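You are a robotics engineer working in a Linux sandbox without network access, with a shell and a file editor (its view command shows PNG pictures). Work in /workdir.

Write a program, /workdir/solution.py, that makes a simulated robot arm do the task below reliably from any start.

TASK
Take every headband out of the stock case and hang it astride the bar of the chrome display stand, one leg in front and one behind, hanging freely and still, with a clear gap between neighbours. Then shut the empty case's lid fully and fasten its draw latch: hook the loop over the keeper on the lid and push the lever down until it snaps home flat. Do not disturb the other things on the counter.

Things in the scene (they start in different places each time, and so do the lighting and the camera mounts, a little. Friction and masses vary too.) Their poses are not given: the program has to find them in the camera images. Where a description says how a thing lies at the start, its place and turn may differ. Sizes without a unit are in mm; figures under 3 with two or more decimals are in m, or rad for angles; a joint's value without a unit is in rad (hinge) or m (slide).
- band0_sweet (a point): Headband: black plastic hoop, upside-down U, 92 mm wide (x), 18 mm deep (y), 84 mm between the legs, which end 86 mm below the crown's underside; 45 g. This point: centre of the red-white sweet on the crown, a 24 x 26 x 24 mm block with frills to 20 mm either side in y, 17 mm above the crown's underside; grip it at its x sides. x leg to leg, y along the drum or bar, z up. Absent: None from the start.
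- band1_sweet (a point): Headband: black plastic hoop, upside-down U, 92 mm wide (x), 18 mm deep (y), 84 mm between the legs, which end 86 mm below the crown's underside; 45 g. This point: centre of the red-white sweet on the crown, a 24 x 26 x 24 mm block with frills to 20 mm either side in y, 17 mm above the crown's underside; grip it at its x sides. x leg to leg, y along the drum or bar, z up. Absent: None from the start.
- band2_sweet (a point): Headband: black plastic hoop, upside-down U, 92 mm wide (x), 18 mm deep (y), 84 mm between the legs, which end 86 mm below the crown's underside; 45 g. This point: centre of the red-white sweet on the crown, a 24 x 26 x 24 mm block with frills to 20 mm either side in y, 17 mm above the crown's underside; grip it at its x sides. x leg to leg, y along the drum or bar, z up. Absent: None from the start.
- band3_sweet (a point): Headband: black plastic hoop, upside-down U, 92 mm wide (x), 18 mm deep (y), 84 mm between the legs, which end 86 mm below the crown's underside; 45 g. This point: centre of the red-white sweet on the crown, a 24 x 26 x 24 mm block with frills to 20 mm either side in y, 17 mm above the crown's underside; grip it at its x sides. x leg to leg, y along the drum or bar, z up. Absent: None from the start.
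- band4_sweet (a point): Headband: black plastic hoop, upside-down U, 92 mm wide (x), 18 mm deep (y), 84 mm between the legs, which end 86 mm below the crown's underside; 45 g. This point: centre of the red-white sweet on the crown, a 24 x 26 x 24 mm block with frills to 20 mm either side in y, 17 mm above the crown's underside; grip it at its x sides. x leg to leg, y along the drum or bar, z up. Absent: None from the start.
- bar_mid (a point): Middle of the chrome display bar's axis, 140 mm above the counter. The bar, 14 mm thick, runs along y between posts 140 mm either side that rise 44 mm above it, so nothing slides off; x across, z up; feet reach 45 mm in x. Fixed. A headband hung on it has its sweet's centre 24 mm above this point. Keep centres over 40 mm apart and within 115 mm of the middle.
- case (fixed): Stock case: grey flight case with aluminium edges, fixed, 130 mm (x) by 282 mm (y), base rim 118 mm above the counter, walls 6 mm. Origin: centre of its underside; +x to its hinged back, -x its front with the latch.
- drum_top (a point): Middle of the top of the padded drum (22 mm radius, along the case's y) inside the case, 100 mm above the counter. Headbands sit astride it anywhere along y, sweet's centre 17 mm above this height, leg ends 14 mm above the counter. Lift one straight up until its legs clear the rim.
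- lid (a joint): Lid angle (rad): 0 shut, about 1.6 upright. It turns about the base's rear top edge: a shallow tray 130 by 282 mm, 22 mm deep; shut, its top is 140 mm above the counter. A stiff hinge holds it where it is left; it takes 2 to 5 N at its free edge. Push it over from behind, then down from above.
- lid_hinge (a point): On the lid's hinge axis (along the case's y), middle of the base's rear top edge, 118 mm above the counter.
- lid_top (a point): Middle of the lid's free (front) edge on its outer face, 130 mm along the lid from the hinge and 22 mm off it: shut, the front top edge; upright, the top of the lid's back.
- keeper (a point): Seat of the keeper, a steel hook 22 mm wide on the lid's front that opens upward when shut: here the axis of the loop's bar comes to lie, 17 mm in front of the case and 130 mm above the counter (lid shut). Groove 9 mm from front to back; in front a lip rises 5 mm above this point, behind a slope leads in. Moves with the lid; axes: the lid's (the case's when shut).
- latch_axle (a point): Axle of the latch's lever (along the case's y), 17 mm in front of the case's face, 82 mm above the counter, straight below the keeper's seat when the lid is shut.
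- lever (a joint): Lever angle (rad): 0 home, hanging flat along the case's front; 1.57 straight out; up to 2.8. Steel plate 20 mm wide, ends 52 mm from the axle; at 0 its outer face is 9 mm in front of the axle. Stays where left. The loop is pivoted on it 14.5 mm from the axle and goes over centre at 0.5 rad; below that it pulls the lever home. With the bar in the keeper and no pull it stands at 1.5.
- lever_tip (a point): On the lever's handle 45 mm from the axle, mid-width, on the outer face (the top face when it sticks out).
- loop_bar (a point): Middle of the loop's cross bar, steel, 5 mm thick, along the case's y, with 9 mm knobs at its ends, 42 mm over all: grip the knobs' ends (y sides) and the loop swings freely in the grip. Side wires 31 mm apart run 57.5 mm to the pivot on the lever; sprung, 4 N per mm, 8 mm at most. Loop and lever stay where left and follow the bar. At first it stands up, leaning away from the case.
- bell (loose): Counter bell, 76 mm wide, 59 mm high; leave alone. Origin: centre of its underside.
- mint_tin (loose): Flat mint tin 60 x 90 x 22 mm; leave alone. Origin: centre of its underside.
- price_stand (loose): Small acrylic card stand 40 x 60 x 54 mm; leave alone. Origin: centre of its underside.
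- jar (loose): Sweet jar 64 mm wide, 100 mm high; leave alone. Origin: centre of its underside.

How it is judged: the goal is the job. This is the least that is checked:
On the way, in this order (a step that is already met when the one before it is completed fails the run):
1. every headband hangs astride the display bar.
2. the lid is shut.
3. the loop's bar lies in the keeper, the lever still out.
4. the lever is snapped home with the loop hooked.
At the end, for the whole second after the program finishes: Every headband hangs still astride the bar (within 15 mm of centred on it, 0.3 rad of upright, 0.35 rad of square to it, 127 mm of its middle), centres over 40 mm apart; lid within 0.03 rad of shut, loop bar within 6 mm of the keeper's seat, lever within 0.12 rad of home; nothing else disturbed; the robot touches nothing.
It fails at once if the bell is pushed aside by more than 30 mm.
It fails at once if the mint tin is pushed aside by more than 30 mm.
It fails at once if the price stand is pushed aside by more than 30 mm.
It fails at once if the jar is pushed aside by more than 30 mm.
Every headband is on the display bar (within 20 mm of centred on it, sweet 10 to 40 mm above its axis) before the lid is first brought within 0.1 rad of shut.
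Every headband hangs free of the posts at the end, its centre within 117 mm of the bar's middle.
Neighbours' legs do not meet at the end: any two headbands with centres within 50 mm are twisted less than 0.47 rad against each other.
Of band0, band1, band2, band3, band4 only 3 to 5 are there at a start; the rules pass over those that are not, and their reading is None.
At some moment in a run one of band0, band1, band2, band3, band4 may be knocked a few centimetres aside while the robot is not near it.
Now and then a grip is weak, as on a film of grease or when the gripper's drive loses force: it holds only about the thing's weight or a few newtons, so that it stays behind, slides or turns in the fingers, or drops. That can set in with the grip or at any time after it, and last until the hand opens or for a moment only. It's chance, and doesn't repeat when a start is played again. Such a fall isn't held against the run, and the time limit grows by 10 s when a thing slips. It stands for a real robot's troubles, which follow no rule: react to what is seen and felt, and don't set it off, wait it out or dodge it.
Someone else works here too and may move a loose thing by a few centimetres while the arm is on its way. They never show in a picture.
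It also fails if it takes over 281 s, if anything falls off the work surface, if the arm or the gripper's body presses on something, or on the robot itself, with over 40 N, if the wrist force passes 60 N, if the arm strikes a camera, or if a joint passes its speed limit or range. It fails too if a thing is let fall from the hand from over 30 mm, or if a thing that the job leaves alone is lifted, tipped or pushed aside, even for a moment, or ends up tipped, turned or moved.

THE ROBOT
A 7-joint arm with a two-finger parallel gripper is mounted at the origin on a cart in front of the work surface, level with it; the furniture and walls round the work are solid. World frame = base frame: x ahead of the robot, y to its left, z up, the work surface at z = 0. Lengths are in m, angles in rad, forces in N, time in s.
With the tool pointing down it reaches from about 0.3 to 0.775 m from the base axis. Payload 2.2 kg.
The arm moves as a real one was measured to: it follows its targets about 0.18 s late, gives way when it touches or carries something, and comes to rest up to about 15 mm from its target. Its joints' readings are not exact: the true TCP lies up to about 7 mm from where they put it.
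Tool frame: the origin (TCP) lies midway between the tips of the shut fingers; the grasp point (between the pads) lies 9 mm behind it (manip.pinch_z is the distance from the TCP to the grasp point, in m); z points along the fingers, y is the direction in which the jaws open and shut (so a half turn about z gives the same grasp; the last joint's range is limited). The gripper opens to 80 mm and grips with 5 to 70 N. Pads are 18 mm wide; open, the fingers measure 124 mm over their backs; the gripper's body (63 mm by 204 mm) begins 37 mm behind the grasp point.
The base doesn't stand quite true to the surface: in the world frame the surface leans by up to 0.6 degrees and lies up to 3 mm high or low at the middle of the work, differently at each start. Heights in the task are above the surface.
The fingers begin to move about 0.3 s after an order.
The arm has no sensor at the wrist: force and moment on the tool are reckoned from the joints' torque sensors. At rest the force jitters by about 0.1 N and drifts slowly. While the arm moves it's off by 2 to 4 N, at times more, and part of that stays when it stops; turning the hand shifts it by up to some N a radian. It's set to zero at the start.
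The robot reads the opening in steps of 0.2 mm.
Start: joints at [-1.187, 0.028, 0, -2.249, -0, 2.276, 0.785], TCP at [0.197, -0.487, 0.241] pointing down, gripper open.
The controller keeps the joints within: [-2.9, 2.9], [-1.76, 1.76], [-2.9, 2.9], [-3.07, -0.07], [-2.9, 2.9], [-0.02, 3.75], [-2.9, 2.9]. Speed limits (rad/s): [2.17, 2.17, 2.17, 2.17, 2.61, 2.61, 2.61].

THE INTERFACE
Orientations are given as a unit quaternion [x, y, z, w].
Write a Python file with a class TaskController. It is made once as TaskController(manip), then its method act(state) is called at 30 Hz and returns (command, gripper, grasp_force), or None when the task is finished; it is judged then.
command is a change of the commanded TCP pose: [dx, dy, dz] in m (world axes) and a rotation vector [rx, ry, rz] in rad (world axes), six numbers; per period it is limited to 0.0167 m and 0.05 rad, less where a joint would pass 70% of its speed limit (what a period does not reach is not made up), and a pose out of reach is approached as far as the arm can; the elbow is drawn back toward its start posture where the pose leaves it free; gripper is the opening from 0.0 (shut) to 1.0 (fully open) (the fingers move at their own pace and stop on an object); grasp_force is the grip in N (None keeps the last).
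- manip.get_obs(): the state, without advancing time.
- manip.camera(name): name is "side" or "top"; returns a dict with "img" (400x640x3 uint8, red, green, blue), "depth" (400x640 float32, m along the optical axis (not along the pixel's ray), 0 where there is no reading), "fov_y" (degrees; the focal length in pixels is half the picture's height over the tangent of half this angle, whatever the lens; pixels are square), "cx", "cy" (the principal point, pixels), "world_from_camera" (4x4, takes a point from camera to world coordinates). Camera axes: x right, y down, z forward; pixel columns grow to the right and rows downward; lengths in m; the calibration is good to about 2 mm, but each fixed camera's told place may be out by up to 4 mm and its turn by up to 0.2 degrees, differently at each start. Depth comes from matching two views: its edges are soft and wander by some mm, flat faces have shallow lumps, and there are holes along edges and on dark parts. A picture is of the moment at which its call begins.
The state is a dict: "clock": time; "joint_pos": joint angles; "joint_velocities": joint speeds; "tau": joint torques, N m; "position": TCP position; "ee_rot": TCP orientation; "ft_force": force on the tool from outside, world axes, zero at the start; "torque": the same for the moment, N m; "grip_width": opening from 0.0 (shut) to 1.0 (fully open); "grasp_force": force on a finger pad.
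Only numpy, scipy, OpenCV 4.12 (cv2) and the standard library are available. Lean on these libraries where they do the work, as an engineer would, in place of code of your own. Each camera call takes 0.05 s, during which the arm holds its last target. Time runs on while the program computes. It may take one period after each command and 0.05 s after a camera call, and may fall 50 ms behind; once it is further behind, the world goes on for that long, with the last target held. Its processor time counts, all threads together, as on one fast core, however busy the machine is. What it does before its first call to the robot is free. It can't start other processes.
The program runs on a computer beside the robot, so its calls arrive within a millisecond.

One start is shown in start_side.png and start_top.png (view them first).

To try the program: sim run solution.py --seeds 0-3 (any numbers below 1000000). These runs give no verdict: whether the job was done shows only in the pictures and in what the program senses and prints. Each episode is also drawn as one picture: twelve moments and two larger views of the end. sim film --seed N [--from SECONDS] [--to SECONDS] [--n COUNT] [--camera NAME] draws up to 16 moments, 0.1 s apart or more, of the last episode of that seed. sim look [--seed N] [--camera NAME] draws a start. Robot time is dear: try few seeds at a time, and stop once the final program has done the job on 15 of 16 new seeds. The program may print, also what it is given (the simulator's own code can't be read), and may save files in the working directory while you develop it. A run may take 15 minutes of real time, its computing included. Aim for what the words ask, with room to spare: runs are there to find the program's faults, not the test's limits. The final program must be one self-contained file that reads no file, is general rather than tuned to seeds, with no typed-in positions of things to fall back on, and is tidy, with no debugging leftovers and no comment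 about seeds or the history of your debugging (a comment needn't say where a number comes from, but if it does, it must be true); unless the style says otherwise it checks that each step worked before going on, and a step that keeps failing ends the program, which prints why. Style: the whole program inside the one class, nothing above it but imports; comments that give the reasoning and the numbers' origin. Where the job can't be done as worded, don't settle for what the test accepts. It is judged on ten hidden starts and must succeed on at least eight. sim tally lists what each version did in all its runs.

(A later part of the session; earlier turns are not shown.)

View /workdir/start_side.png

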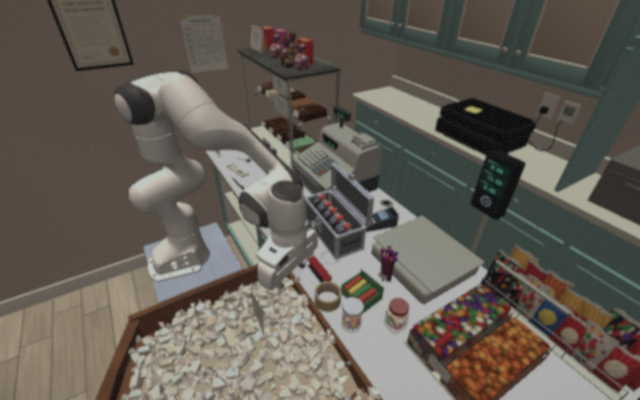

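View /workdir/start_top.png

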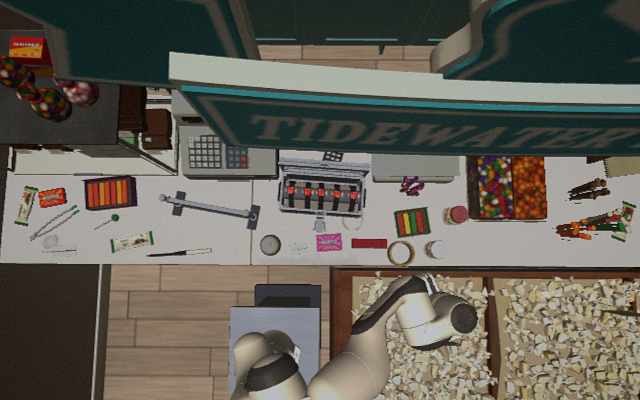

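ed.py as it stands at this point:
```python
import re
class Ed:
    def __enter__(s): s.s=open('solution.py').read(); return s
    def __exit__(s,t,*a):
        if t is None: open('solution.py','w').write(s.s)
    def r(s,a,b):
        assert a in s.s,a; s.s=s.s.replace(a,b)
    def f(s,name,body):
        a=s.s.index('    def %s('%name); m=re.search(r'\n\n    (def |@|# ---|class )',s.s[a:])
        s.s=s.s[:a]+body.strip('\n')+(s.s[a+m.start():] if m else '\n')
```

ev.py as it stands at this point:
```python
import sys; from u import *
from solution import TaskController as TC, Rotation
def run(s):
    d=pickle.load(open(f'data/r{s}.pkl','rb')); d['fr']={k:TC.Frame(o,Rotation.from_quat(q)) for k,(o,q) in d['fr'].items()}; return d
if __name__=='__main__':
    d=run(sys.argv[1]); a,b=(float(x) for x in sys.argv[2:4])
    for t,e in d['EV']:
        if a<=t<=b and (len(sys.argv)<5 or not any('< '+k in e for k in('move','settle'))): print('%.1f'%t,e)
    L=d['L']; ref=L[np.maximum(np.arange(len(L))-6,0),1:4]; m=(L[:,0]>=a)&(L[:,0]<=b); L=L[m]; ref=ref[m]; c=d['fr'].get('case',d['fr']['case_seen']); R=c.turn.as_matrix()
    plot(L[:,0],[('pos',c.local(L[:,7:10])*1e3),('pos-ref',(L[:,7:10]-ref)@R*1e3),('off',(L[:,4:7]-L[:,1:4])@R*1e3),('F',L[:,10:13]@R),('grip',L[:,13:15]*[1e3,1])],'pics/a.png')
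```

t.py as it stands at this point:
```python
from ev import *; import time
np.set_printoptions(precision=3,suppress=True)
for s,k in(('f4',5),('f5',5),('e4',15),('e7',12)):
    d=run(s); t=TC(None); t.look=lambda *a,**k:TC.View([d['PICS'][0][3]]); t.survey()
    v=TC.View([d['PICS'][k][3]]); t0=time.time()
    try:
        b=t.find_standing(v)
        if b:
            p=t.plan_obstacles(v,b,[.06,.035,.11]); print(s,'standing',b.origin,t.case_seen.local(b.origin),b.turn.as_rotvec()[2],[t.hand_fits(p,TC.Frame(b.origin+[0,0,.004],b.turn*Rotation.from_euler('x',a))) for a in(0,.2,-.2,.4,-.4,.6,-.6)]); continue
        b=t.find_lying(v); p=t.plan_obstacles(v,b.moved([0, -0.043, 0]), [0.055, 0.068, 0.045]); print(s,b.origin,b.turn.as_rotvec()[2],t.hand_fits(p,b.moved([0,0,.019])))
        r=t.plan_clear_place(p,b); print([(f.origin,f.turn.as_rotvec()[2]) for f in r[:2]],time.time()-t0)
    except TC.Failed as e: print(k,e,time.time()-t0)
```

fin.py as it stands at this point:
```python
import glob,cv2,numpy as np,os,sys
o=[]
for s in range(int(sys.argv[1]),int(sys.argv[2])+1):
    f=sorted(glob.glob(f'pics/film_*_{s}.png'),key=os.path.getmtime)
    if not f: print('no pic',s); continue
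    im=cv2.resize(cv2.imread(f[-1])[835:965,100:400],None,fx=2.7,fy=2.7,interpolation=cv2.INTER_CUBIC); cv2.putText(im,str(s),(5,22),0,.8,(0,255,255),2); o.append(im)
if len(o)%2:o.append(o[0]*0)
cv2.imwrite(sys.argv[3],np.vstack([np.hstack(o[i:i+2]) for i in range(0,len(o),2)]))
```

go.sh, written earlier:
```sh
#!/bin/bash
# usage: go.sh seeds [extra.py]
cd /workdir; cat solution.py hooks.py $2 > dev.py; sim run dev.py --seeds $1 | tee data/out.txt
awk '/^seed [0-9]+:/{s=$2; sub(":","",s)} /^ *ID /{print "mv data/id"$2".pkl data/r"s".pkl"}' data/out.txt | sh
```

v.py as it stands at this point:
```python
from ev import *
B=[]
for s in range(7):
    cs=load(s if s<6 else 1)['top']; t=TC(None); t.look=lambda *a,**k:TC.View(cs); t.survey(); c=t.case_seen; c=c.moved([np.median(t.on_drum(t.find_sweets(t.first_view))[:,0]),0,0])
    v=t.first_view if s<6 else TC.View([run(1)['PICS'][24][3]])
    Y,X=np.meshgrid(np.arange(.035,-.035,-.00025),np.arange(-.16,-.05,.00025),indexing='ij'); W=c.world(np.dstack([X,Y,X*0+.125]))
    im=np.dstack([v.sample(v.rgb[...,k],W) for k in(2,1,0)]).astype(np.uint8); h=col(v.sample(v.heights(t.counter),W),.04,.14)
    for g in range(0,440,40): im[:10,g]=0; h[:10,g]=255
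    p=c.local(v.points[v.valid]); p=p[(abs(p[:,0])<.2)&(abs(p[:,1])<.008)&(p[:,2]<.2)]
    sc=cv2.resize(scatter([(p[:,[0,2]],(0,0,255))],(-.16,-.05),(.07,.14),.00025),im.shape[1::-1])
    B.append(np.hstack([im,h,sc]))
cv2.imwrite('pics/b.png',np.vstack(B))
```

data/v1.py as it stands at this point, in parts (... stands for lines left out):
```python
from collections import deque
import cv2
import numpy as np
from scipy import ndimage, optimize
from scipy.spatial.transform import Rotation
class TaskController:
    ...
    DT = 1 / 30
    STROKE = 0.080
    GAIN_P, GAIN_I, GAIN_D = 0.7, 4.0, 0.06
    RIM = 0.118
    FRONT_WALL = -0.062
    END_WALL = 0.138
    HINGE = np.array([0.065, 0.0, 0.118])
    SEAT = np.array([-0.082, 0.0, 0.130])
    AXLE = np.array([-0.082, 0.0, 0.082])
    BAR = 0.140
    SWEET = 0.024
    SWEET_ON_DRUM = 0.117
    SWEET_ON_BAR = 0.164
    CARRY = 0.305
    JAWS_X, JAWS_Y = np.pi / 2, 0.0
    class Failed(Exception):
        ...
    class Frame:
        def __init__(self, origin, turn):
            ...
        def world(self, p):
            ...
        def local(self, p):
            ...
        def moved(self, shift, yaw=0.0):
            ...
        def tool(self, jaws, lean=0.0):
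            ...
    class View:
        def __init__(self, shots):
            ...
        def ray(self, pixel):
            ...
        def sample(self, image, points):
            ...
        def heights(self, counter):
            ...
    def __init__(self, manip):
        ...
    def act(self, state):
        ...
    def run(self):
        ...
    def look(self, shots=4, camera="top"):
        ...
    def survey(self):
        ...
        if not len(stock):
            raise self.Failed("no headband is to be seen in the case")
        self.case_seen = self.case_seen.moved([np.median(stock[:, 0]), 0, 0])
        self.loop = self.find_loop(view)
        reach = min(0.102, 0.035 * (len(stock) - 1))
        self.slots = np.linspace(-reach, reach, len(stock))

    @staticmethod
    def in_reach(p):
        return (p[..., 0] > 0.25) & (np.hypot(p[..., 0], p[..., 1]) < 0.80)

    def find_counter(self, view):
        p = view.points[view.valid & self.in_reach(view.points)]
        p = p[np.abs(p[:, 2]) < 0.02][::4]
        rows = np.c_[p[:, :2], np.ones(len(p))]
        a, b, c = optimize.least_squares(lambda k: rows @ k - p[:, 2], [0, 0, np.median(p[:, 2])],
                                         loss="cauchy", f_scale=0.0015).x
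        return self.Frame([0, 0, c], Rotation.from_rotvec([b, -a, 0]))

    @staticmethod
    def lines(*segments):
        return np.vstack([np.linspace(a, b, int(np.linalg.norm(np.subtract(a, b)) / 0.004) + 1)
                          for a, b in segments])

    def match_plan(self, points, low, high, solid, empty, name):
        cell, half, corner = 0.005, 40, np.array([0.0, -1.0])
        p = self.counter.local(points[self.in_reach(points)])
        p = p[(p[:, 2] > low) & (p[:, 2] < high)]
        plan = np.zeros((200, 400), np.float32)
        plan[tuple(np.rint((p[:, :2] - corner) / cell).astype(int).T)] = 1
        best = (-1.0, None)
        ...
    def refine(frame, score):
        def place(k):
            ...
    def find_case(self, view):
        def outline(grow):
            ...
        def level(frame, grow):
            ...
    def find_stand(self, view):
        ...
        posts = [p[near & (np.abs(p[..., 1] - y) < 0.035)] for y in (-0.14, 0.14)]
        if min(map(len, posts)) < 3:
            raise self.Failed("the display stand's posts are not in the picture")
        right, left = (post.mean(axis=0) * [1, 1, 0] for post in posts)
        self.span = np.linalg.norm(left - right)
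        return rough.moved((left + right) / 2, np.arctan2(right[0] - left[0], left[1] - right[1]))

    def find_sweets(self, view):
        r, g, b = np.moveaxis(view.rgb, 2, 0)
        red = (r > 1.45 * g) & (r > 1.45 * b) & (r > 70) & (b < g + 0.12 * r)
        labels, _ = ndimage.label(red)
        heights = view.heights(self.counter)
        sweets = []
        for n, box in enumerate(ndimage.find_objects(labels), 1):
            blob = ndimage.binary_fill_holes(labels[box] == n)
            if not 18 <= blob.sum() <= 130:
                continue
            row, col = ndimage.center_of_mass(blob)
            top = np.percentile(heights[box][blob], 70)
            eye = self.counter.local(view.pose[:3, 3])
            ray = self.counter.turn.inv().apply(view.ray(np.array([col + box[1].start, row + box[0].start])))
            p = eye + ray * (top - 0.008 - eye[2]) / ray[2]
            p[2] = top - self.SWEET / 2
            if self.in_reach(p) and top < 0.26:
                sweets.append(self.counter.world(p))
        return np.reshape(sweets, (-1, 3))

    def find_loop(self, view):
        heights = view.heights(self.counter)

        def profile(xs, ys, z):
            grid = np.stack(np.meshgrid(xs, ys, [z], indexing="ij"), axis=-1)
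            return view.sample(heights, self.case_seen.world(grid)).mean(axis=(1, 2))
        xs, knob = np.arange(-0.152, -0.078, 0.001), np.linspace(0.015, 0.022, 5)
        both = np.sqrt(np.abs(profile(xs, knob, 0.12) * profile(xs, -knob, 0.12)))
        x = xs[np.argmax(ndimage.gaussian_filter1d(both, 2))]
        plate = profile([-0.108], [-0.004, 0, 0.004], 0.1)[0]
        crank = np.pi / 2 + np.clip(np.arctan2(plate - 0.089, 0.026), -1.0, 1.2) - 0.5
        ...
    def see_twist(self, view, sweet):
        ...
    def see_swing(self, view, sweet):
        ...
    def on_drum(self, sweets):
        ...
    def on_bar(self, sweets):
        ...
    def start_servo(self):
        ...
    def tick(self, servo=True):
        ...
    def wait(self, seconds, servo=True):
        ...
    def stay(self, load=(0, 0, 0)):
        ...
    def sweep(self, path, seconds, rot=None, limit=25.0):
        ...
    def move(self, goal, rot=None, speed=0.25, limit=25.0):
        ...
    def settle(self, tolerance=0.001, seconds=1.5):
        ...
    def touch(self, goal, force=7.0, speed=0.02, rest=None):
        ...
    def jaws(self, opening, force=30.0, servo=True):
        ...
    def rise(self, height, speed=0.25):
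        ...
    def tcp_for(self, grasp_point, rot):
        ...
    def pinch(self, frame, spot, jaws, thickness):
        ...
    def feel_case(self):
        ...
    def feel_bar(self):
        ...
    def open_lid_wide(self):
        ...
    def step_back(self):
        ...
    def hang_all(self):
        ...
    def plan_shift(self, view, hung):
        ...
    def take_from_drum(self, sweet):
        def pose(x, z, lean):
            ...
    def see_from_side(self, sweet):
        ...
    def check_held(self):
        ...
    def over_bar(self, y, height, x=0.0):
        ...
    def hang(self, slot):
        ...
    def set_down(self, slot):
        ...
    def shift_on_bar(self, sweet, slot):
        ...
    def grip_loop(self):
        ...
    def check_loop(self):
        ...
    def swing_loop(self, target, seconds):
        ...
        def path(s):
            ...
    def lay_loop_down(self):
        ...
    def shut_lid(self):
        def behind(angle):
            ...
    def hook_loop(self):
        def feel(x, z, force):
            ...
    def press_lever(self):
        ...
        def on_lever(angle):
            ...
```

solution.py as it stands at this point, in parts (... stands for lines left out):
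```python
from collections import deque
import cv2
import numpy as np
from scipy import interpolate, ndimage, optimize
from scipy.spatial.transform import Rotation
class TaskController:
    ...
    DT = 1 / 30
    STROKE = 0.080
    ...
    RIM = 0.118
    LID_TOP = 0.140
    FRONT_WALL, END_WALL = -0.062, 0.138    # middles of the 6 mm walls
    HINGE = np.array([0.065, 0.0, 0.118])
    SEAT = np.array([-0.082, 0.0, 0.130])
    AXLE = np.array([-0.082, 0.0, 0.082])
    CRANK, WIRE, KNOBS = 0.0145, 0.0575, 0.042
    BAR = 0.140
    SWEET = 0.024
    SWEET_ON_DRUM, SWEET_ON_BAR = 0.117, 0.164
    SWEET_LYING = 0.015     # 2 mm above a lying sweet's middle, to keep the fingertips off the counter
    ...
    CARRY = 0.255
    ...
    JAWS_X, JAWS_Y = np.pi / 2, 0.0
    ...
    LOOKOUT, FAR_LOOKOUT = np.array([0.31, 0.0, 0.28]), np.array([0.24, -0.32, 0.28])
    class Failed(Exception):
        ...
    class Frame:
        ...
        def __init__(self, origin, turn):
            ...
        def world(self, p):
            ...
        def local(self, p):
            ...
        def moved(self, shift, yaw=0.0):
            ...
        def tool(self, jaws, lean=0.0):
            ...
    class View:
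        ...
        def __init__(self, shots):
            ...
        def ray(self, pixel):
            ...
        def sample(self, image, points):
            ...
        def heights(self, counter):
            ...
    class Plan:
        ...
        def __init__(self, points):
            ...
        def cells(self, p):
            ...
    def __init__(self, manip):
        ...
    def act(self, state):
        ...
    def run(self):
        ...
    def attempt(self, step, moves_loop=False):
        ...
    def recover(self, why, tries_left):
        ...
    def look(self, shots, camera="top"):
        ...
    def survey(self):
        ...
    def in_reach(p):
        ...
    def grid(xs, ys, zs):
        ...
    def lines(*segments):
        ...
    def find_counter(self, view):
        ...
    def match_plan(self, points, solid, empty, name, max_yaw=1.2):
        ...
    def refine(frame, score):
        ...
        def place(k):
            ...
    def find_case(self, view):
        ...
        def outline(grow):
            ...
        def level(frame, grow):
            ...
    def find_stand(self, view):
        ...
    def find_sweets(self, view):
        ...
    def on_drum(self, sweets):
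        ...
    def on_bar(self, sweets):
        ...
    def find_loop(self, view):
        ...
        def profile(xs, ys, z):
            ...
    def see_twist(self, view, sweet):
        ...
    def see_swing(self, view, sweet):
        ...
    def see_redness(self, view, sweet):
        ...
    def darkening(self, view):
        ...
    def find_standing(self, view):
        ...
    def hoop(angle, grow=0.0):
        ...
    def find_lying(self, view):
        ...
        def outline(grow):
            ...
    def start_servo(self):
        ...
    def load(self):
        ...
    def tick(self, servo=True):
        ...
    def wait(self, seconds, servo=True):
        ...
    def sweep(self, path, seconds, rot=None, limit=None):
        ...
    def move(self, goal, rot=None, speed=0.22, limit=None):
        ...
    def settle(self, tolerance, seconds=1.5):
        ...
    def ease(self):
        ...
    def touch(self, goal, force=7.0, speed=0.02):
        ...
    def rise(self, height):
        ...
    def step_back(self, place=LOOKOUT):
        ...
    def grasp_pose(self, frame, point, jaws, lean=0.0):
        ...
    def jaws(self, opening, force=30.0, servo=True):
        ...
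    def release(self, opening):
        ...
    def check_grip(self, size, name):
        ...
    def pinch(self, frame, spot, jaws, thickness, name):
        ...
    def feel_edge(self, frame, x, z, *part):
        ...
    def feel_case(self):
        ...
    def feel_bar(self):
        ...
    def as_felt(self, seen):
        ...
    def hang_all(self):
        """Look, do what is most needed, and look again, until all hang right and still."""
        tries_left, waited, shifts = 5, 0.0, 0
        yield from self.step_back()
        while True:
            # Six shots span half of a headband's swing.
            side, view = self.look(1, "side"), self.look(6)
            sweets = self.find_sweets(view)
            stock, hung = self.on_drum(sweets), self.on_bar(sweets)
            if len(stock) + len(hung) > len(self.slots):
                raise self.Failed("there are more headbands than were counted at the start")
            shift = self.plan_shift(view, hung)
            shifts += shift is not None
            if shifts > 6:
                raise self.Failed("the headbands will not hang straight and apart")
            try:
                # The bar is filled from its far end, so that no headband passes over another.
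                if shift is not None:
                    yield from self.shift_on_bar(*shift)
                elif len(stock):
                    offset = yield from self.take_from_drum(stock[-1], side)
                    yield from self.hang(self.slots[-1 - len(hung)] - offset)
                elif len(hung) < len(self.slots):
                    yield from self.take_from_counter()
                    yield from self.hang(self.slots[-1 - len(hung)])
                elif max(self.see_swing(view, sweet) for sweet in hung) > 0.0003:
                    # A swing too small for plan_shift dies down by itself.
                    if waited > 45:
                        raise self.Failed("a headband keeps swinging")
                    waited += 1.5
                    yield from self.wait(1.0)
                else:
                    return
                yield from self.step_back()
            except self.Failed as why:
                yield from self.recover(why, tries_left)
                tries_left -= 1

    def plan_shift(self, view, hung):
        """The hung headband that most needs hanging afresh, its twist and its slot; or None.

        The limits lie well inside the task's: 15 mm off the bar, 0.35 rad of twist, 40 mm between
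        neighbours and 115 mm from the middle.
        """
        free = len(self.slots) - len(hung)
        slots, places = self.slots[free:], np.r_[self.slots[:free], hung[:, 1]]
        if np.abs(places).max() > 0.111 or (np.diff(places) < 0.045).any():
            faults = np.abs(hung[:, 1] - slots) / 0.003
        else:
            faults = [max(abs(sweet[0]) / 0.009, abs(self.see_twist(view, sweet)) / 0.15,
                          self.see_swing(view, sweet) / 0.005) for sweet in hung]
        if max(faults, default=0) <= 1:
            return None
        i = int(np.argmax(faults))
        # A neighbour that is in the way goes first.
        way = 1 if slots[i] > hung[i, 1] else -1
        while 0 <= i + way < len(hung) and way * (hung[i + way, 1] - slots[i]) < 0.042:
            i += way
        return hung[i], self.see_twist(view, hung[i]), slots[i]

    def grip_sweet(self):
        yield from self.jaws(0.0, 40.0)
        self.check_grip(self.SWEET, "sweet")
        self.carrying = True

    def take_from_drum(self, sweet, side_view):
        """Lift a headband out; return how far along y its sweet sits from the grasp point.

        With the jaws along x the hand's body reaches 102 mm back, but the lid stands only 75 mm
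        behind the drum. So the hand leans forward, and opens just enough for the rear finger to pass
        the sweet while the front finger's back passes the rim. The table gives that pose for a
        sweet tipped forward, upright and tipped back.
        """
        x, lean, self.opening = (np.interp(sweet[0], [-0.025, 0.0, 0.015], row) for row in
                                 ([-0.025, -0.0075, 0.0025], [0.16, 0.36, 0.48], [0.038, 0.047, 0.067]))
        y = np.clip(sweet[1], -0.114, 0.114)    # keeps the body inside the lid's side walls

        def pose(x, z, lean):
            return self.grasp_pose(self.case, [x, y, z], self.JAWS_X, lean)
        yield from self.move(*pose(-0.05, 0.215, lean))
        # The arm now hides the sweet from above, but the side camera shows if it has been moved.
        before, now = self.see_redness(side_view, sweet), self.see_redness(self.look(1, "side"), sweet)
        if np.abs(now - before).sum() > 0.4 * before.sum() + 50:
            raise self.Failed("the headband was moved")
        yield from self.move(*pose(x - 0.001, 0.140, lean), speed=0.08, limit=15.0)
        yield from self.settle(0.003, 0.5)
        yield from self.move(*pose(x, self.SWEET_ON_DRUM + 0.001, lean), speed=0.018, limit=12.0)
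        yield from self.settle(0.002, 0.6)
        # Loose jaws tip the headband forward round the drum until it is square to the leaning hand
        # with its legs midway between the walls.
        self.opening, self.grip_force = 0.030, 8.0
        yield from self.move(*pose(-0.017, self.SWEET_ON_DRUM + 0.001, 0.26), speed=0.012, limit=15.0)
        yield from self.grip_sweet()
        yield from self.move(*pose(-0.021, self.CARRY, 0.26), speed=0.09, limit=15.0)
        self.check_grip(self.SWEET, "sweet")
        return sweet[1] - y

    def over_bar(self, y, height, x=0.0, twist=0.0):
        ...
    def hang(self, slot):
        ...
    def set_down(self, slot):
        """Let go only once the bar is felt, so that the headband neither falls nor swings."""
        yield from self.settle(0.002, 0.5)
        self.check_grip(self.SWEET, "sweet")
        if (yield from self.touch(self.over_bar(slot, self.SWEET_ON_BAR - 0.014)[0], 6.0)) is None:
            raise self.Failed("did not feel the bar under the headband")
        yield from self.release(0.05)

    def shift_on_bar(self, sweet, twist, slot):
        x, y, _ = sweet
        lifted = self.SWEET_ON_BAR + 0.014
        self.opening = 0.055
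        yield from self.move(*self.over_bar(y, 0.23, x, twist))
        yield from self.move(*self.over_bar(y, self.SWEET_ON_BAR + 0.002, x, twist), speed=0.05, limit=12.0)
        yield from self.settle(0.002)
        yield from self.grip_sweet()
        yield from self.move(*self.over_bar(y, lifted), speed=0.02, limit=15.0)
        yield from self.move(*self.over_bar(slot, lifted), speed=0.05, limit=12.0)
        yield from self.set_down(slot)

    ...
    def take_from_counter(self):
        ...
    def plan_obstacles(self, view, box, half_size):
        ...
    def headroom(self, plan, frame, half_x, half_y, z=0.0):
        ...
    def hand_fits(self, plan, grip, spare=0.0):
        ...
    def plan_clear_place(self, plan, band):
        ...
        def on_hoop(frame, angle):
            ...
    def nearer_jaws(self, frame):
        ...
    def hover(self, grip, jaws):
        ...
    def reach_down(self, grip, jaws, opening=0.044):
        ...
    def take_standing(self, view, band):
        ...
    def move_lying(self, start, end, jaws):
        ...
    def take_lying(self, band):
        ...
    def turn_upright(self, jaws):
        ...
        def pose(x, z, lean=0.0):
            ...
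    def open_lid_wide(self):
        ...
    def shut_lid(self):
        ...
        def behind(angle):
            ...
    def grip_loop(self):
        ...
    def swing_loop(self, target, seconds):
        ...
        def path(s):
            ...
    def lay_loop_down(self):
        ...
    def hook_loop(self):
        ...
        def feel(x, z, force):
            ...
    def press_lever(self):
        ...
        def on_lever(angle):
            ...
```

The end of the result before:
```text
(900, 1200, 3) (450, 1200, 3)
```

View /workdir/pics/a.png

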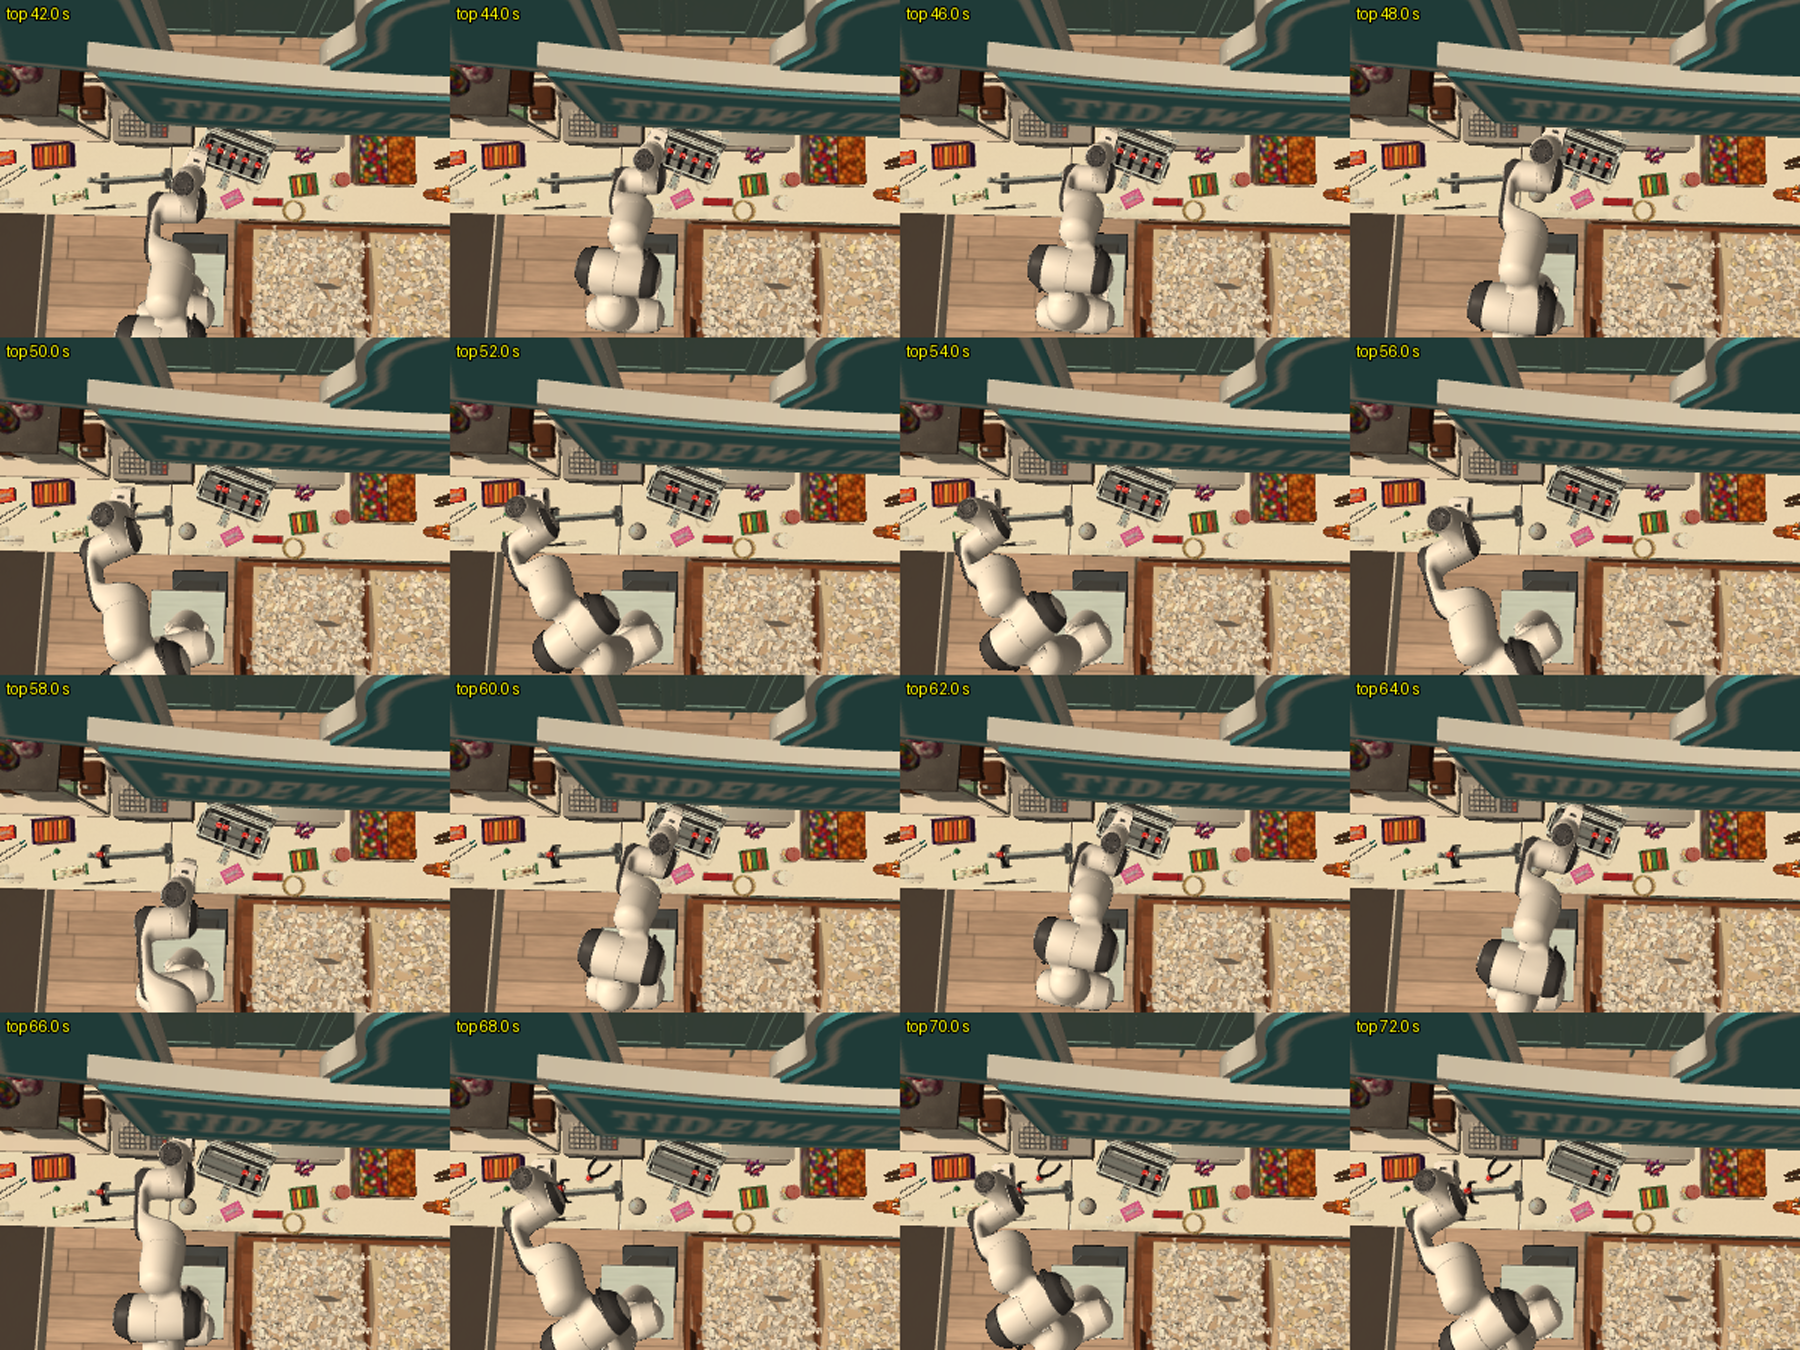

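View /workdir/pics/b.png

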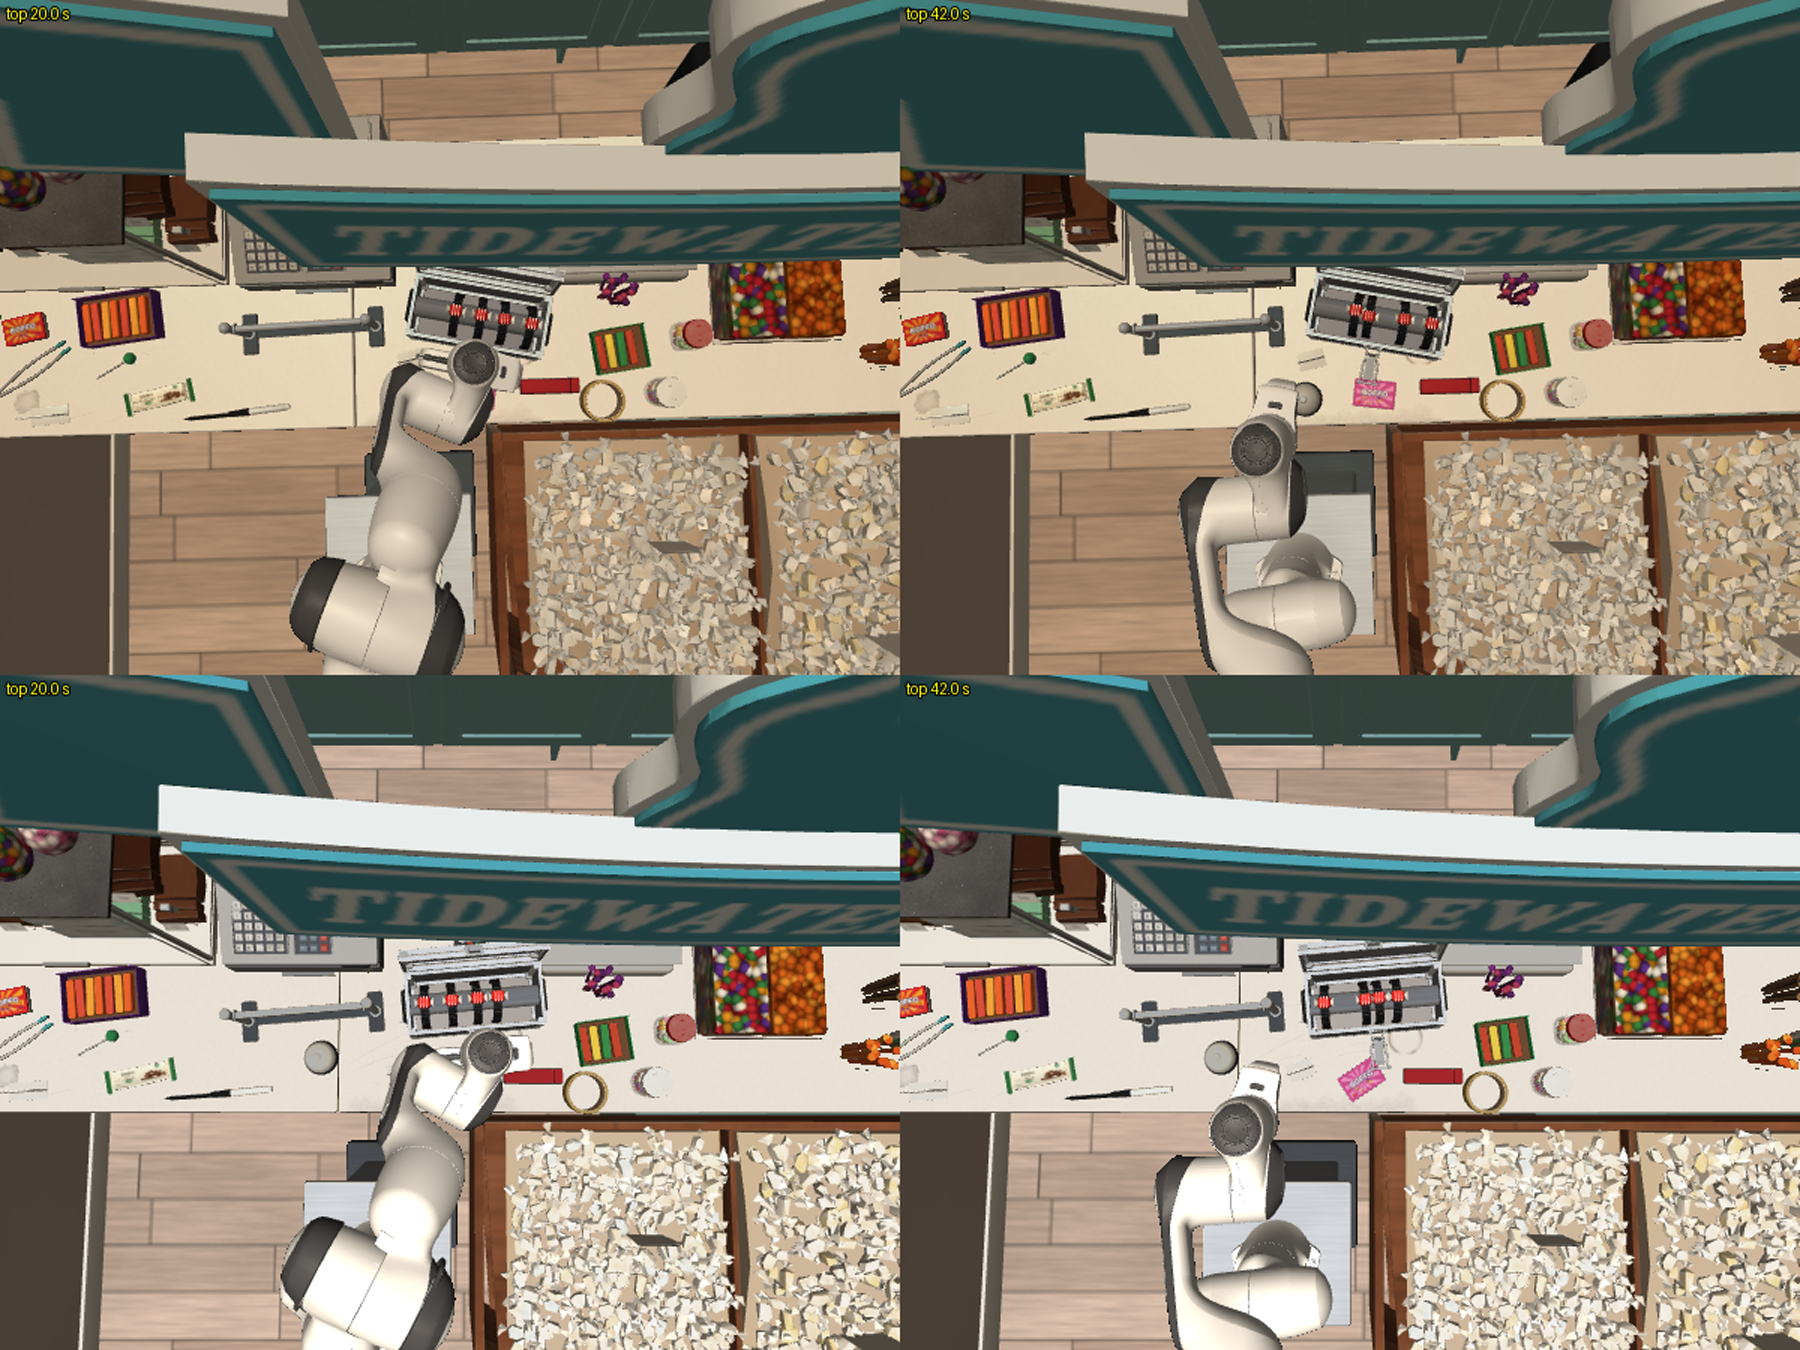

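```bash
cd /workdir; python3 - <<'E'
from ed import Ed
with Ed() as e:
    e.f('find_sweets','''
    def find_sweets(self, view):
        """Centres of the red (not pink) patches; a sweet covers about 55 pixels."""
        r, g, b = np.moveaxis(view.rgb, 2, 0)
        labels, _ = ndimage.label((r > 1.45 * g) & (r > 1.45 * b) & (r > 70) & (b < g + 0.12 * r))
        heights = view.heights(self.counter)
        eye = self.counter.local(view.pose[:3, 3])
        pixel_size = (eye[2] - self.BAR) / view.focal
        sweets = []
        for n, box in enumerate(ndimage.find_objects(labels), 1):
            patch = np.argwhere(ndimage.binary_fill_holes(labels[box] == n)) + [box[0].start, box[1].start]
            if not 18 <= len(patch) <= 350:
                continue
            # Sweets that touch make one long patch, 26 mm each and a little gap; it is cut up evenly.
            variances, axes = np.linalg.eigh(np.cov(patch.T))
            width, length = np.sqrt(12 * np.abs(variances)) * pixel_size
            if width > 1.5 * self.SWEET:
                continue
            for part in np.array_split(patch[np.argsort(patch @ axes[:, 1])], max(round(length / 0.028), 1)):
                ray = self.counter.turn.inv().apply(view.ray(part.mean(axis=0)[::-1]))
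                top = np.percentile(heights[tuple(part.T)], 70)
                # Some of the block's side shows too, so the patch's middle lies a little below its top.
                x, y, _ = eye + ray * (top - 0.008 - eye[2]) / ray[2]
                sweets.append([x, y, top - self.SWEET / 2])
        return self.counter.world(np.reshape(sweets, (-1, 3)))
''')
    e.r('''    def grip_sweet(self):''','''    @staticmethod
    def clear_of(y, neighbours):
        """Where to grip, near y, for the 18 mm pads to miss the neighbours' 26 mm sweets by 8 mm."""
        gaps = y - neighbours
        return y + np.clip(np.sign(gaps) @ np.maximum(0.030 - np.abs(gaps), 0), -0.006, 0.006)

    def grip_sweet(self):''')
    e.r("self.take_from_drum(stock[-1], side)","self.take_from_drum(stock[-1], stock[:-1, 1], side)")
    e.r("def take_from_drum(self, sweet, side_view)","def take_from_drum(self, sweet, neighbours, side_view)")
    e.r("        y = np.clip(sweet[1], -0.114, 0.114)    # keeps the body inside the lid's side walls\n","        # The bound keeps the hand's body inside the lid's side walls.\n        y = self.clear_of(np.clip(sweet[1], -0.114, 0.114), neighbours)\n")
    e.r("return hung[i], self.see_twist(view, hung[i]), slots[i]","return hung[i], np.delete(hung[:, 1], i), self.see_twist(view, hung[i]), slots[i]")
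    e.r("The hung headband that most needs hanging afresh, its twist and its slot; or None.","Arguments of shift_on_bar for the headband that most needs hanging afresh, or None.")
    e.r('''    def shift_on_bar(self, sweet, twist, slot):
        x, y, _ = sweet
''','''    def shift_on_bar(self, sweet, neighbours, twist, slot):
        """Lift a hung headband a little, square it to the bar and set it down in its slot."""
        x, y = sweet[0], self.clear_of(sweet[1], neighbours)
        slot += y - sweet[1]
''')
E
cat > t.py <<'E'
from ev import *; import glob
# old and new detections must agree on the saved pictures
import importlib.util
sp=importlib.util.spec_from_file_location('v1','data/v1.py'); V=importlib.util.module_from_spec(sp); sp.loader.exec_module(V)
n=0
for s in (1,3,6,7,8,9,'d0','e4'):
    d=run(s); t=TC(None); o=V.TaskController(None)
    for x in (t,o): vars(x).update(d['fr'])
    for k,p in enumerate(d['PICS']):
        if p[1]!='top': continue
        v=TC.View([p[3]]); a,b=[np.vstack([x.on_drum(x.find_sweets(v)),x.on_bar(x.find_sweets(v))]) for x in(t,o)]; n+=1
        if a.shape!=b.shape or (len(a) and abs(a-b).max()>1e-4): print(s,k,a.round(3).tolist(),b.round(3).tolist())
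print(n,'pictures')
E
python3 t.py; ./go.sh 102,103,110; for s in 102 103 110; do python3 ev.py $s 0 300 | grep -E "> take_from_drum|> shift"; done
```

```text
86 pictures
seed 102: ran (147.38 s, 0.9 s of it while the program computed)
  peaks (forces smoothed over 0.04 s; joint_speed as a share of its limit): {'wrist_N': 15.64, 'joint_speed': 0.52}; upsets: ['band2 knocked at 22.8 s']
  printed:
    ID 722084
    Done at 145 s: 4 headbands hung, case latched
    bar [[4.0, -104.0, 160.0], [5.0, -33.0, 161.0], [4.0, 34.0, 163.0], [2.0, 104.0, 162.0]]
seed 103: ran (145.54 s, 0.94 s of it while the program computed)
  peaks (forces smoothed over 0.04 s; joint_speed as a share of its limit): {'wrist_N': 16.98, 'joint_speed': 0.54}; upsets: ['band3 knocked at 23.4 s']
  printed:
    ID 056880
    Done at 143 s: 4 headbands hung, case latched
    bar [[2.0, -101.0, 160.0], [1.0, -34.0, 163.0], [2.0, 36.0, 161.0], [2.0, 102.0, 161.0]]
seed 110: ran (163.16 s, 0.89 s of it while the program computed)
  peaks (forces smoothed over 0.04 s; joint_speed as a share of its limit): {'wrist_N': 16.02, 'joint_speed': 0.51}; upsets: ['band2 knocked at 48.8 s']
  printed:
    ID 614576
    Done at 161 s: 5 headbands hung, case latched
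    bar [[3.0, -102.0, 160.0], [4.0, -51.0, 161.0], [3.0, 2.0, 162.0], [-0.0, 50.0, 162.0], [3.0, 105.0, 161.0]]
seed 102 drawn, picture: /workdir/pics/film_57_102.png
seed 103 drawn, picture: /workdir/pics/film_57_103.png
seed 110 drawn, picture: /workdir/pics/film_57_110.png
3 run
41.5   > take_from_drum [-0.0001  0.0486  0.1155] [-0.1096 -0.0529  0.0209] .
57.9   > take_from_drum [-0.0075  0.0201  0.1158] [-0.1096 -0.0528] .
73.5   > take_from_drum [ 0.0006 -0.0531  0.1127] [-0.1096] .
89.6   > take_from_drum [ 0.0005 -0.1096  0.1132] [] .
41.4   > take_from_drum [0.0004 0.1041 0.1146] [-0.0498 -0.0102  0.0172] .
57.3   > take_from_drum [-0.0007  0.0172  0.1152] [-0.0497 -0.0102] .
73.4   > take_from_drum [ 0.0004 -0.01    0.1173] [-0.0497] .
89.2   > take_from_drum [ 0.001  -0.0497  0.1138] [] .
40.5   > take_from_drum [-0.0003  0.1088  0.112 ] [-0.1054 -0.0508  0.0036  0.058 ] .
57.2   > take_from_drum [0.0008 0.0642 0.1135] [-0.1054 -0.0508  0.0356] .
73.8   > take_from_drum [0.0012 0.0358 0.1137] [-0.1055 -0.0505] .
90.1   > take_from_drum [-0.0011 -0.0508  0.1144] [-0.1054] .
105.9   > take_from_drum [-0.0002 -0.1055  0.1144] [] .
```

```bash
cd /workdir; sim run solution.py --seeds 200-207 | grep -v -E "drawn|printed"; python3 fin.py 200 207 pics/a.png; sim tally | tail -1
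```

View /workdir/pics/a.png

```text
seed 200: ran (149.02 s, 0.97 s of it while the program computed)
  peaks (forces smoothed over 0.04 s; joint_speed as a share of its limit): {'wrist_N': 17.5, 'joint_speed': 0.52}
    Done at 147 s: 4 headbands hung, case latched
seed 201: ran (144.47 s, 0.91 s of it while the program computed)
  peaks (forces smoothed over 0.04 s; joint_speed as a share of its limit): {'wrist_N': 17.0, 'joint_speed': 0.53}; upsets: ['band2 knocked at 16.1 s']
    Done at 142 s: 4 headbands hung, case latched
seed 202: ran (162.42 s, 0.98 s of it while the program computed)
  peaks (forces smoothed over 0.04 s; joint_speed as a share of its limit): {'wrist_N': 18.32, 'joint_speed': 0.55}; upsets: ['band0 knocked at 33.7 s']
    Done at 160 s: 5 headbands hung, case latched
seed 203: ran (131.19 s, 1.26 s of it while the program computed)
  peaks (forces smoothed over 0.04 s; joint_speed as a share of its limit): {'wrist_N': 17.67, 'joint_speed': 0.56}; upsets: ['band3 knocked at 16.9 s']
    Done at 129 s: 3 headbands hung, case latched
seed 204: ran (146.92 s, 0.95 s of it while the program computed)
  peaks (forces smoothed over 0.04 s; joint_speed as a share of its limit): {'wrist_N': 16.03, 'joint_speed': 0.51}; upsets: ['band0 knocked at 23.8 s']
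    Done at 145 s: 4 headbands hung, case latched
seed 205: ran (128.9 s, 1.03 s of it while the program computed)
  peaks (forces smoothed over 0.04 s; joint_speed as a share of its limit): {'wrist_N': 17.02, 'joint_speed': 0.52}; upsets: ['band0 knocked at 13.4 s']
    Done at 127 s: 3 headbands hung, case latched
seed 206: ran (150.85 s, 0.77 s of it while the program computed)
  peaks (forces smoothed over 0.04 s; joint_speed as a share of its limit): {'wrist_N': 17.87, 'joint_speed': 0.65}; upsets: ['band2 knocked at 72.6 s']
    Done at 149 s: 3 headbands hung, case latched
seed 207: ran (153.43 s, 0.9 s of it while the program computed)
  peaks (forces smoothed over 0.04 s; joint_speed as a share of its limit): {'wrist_N': 16.77, 'joint_speed': 0.51}; upsets: ['band3 knocked at 47.3 s']
    Trying again at 54 s: the sweet is not in the jaws (they are 29 mm apart)
    Done at 151 s: 4 headbands hung, case latched
8 run
version 20, solution.py as it stands: 8 runs, on seeds 200-207; peak wrist force 18 N, highest fall 53 mm, largest shift of a thing to be left alone 0 mm
```

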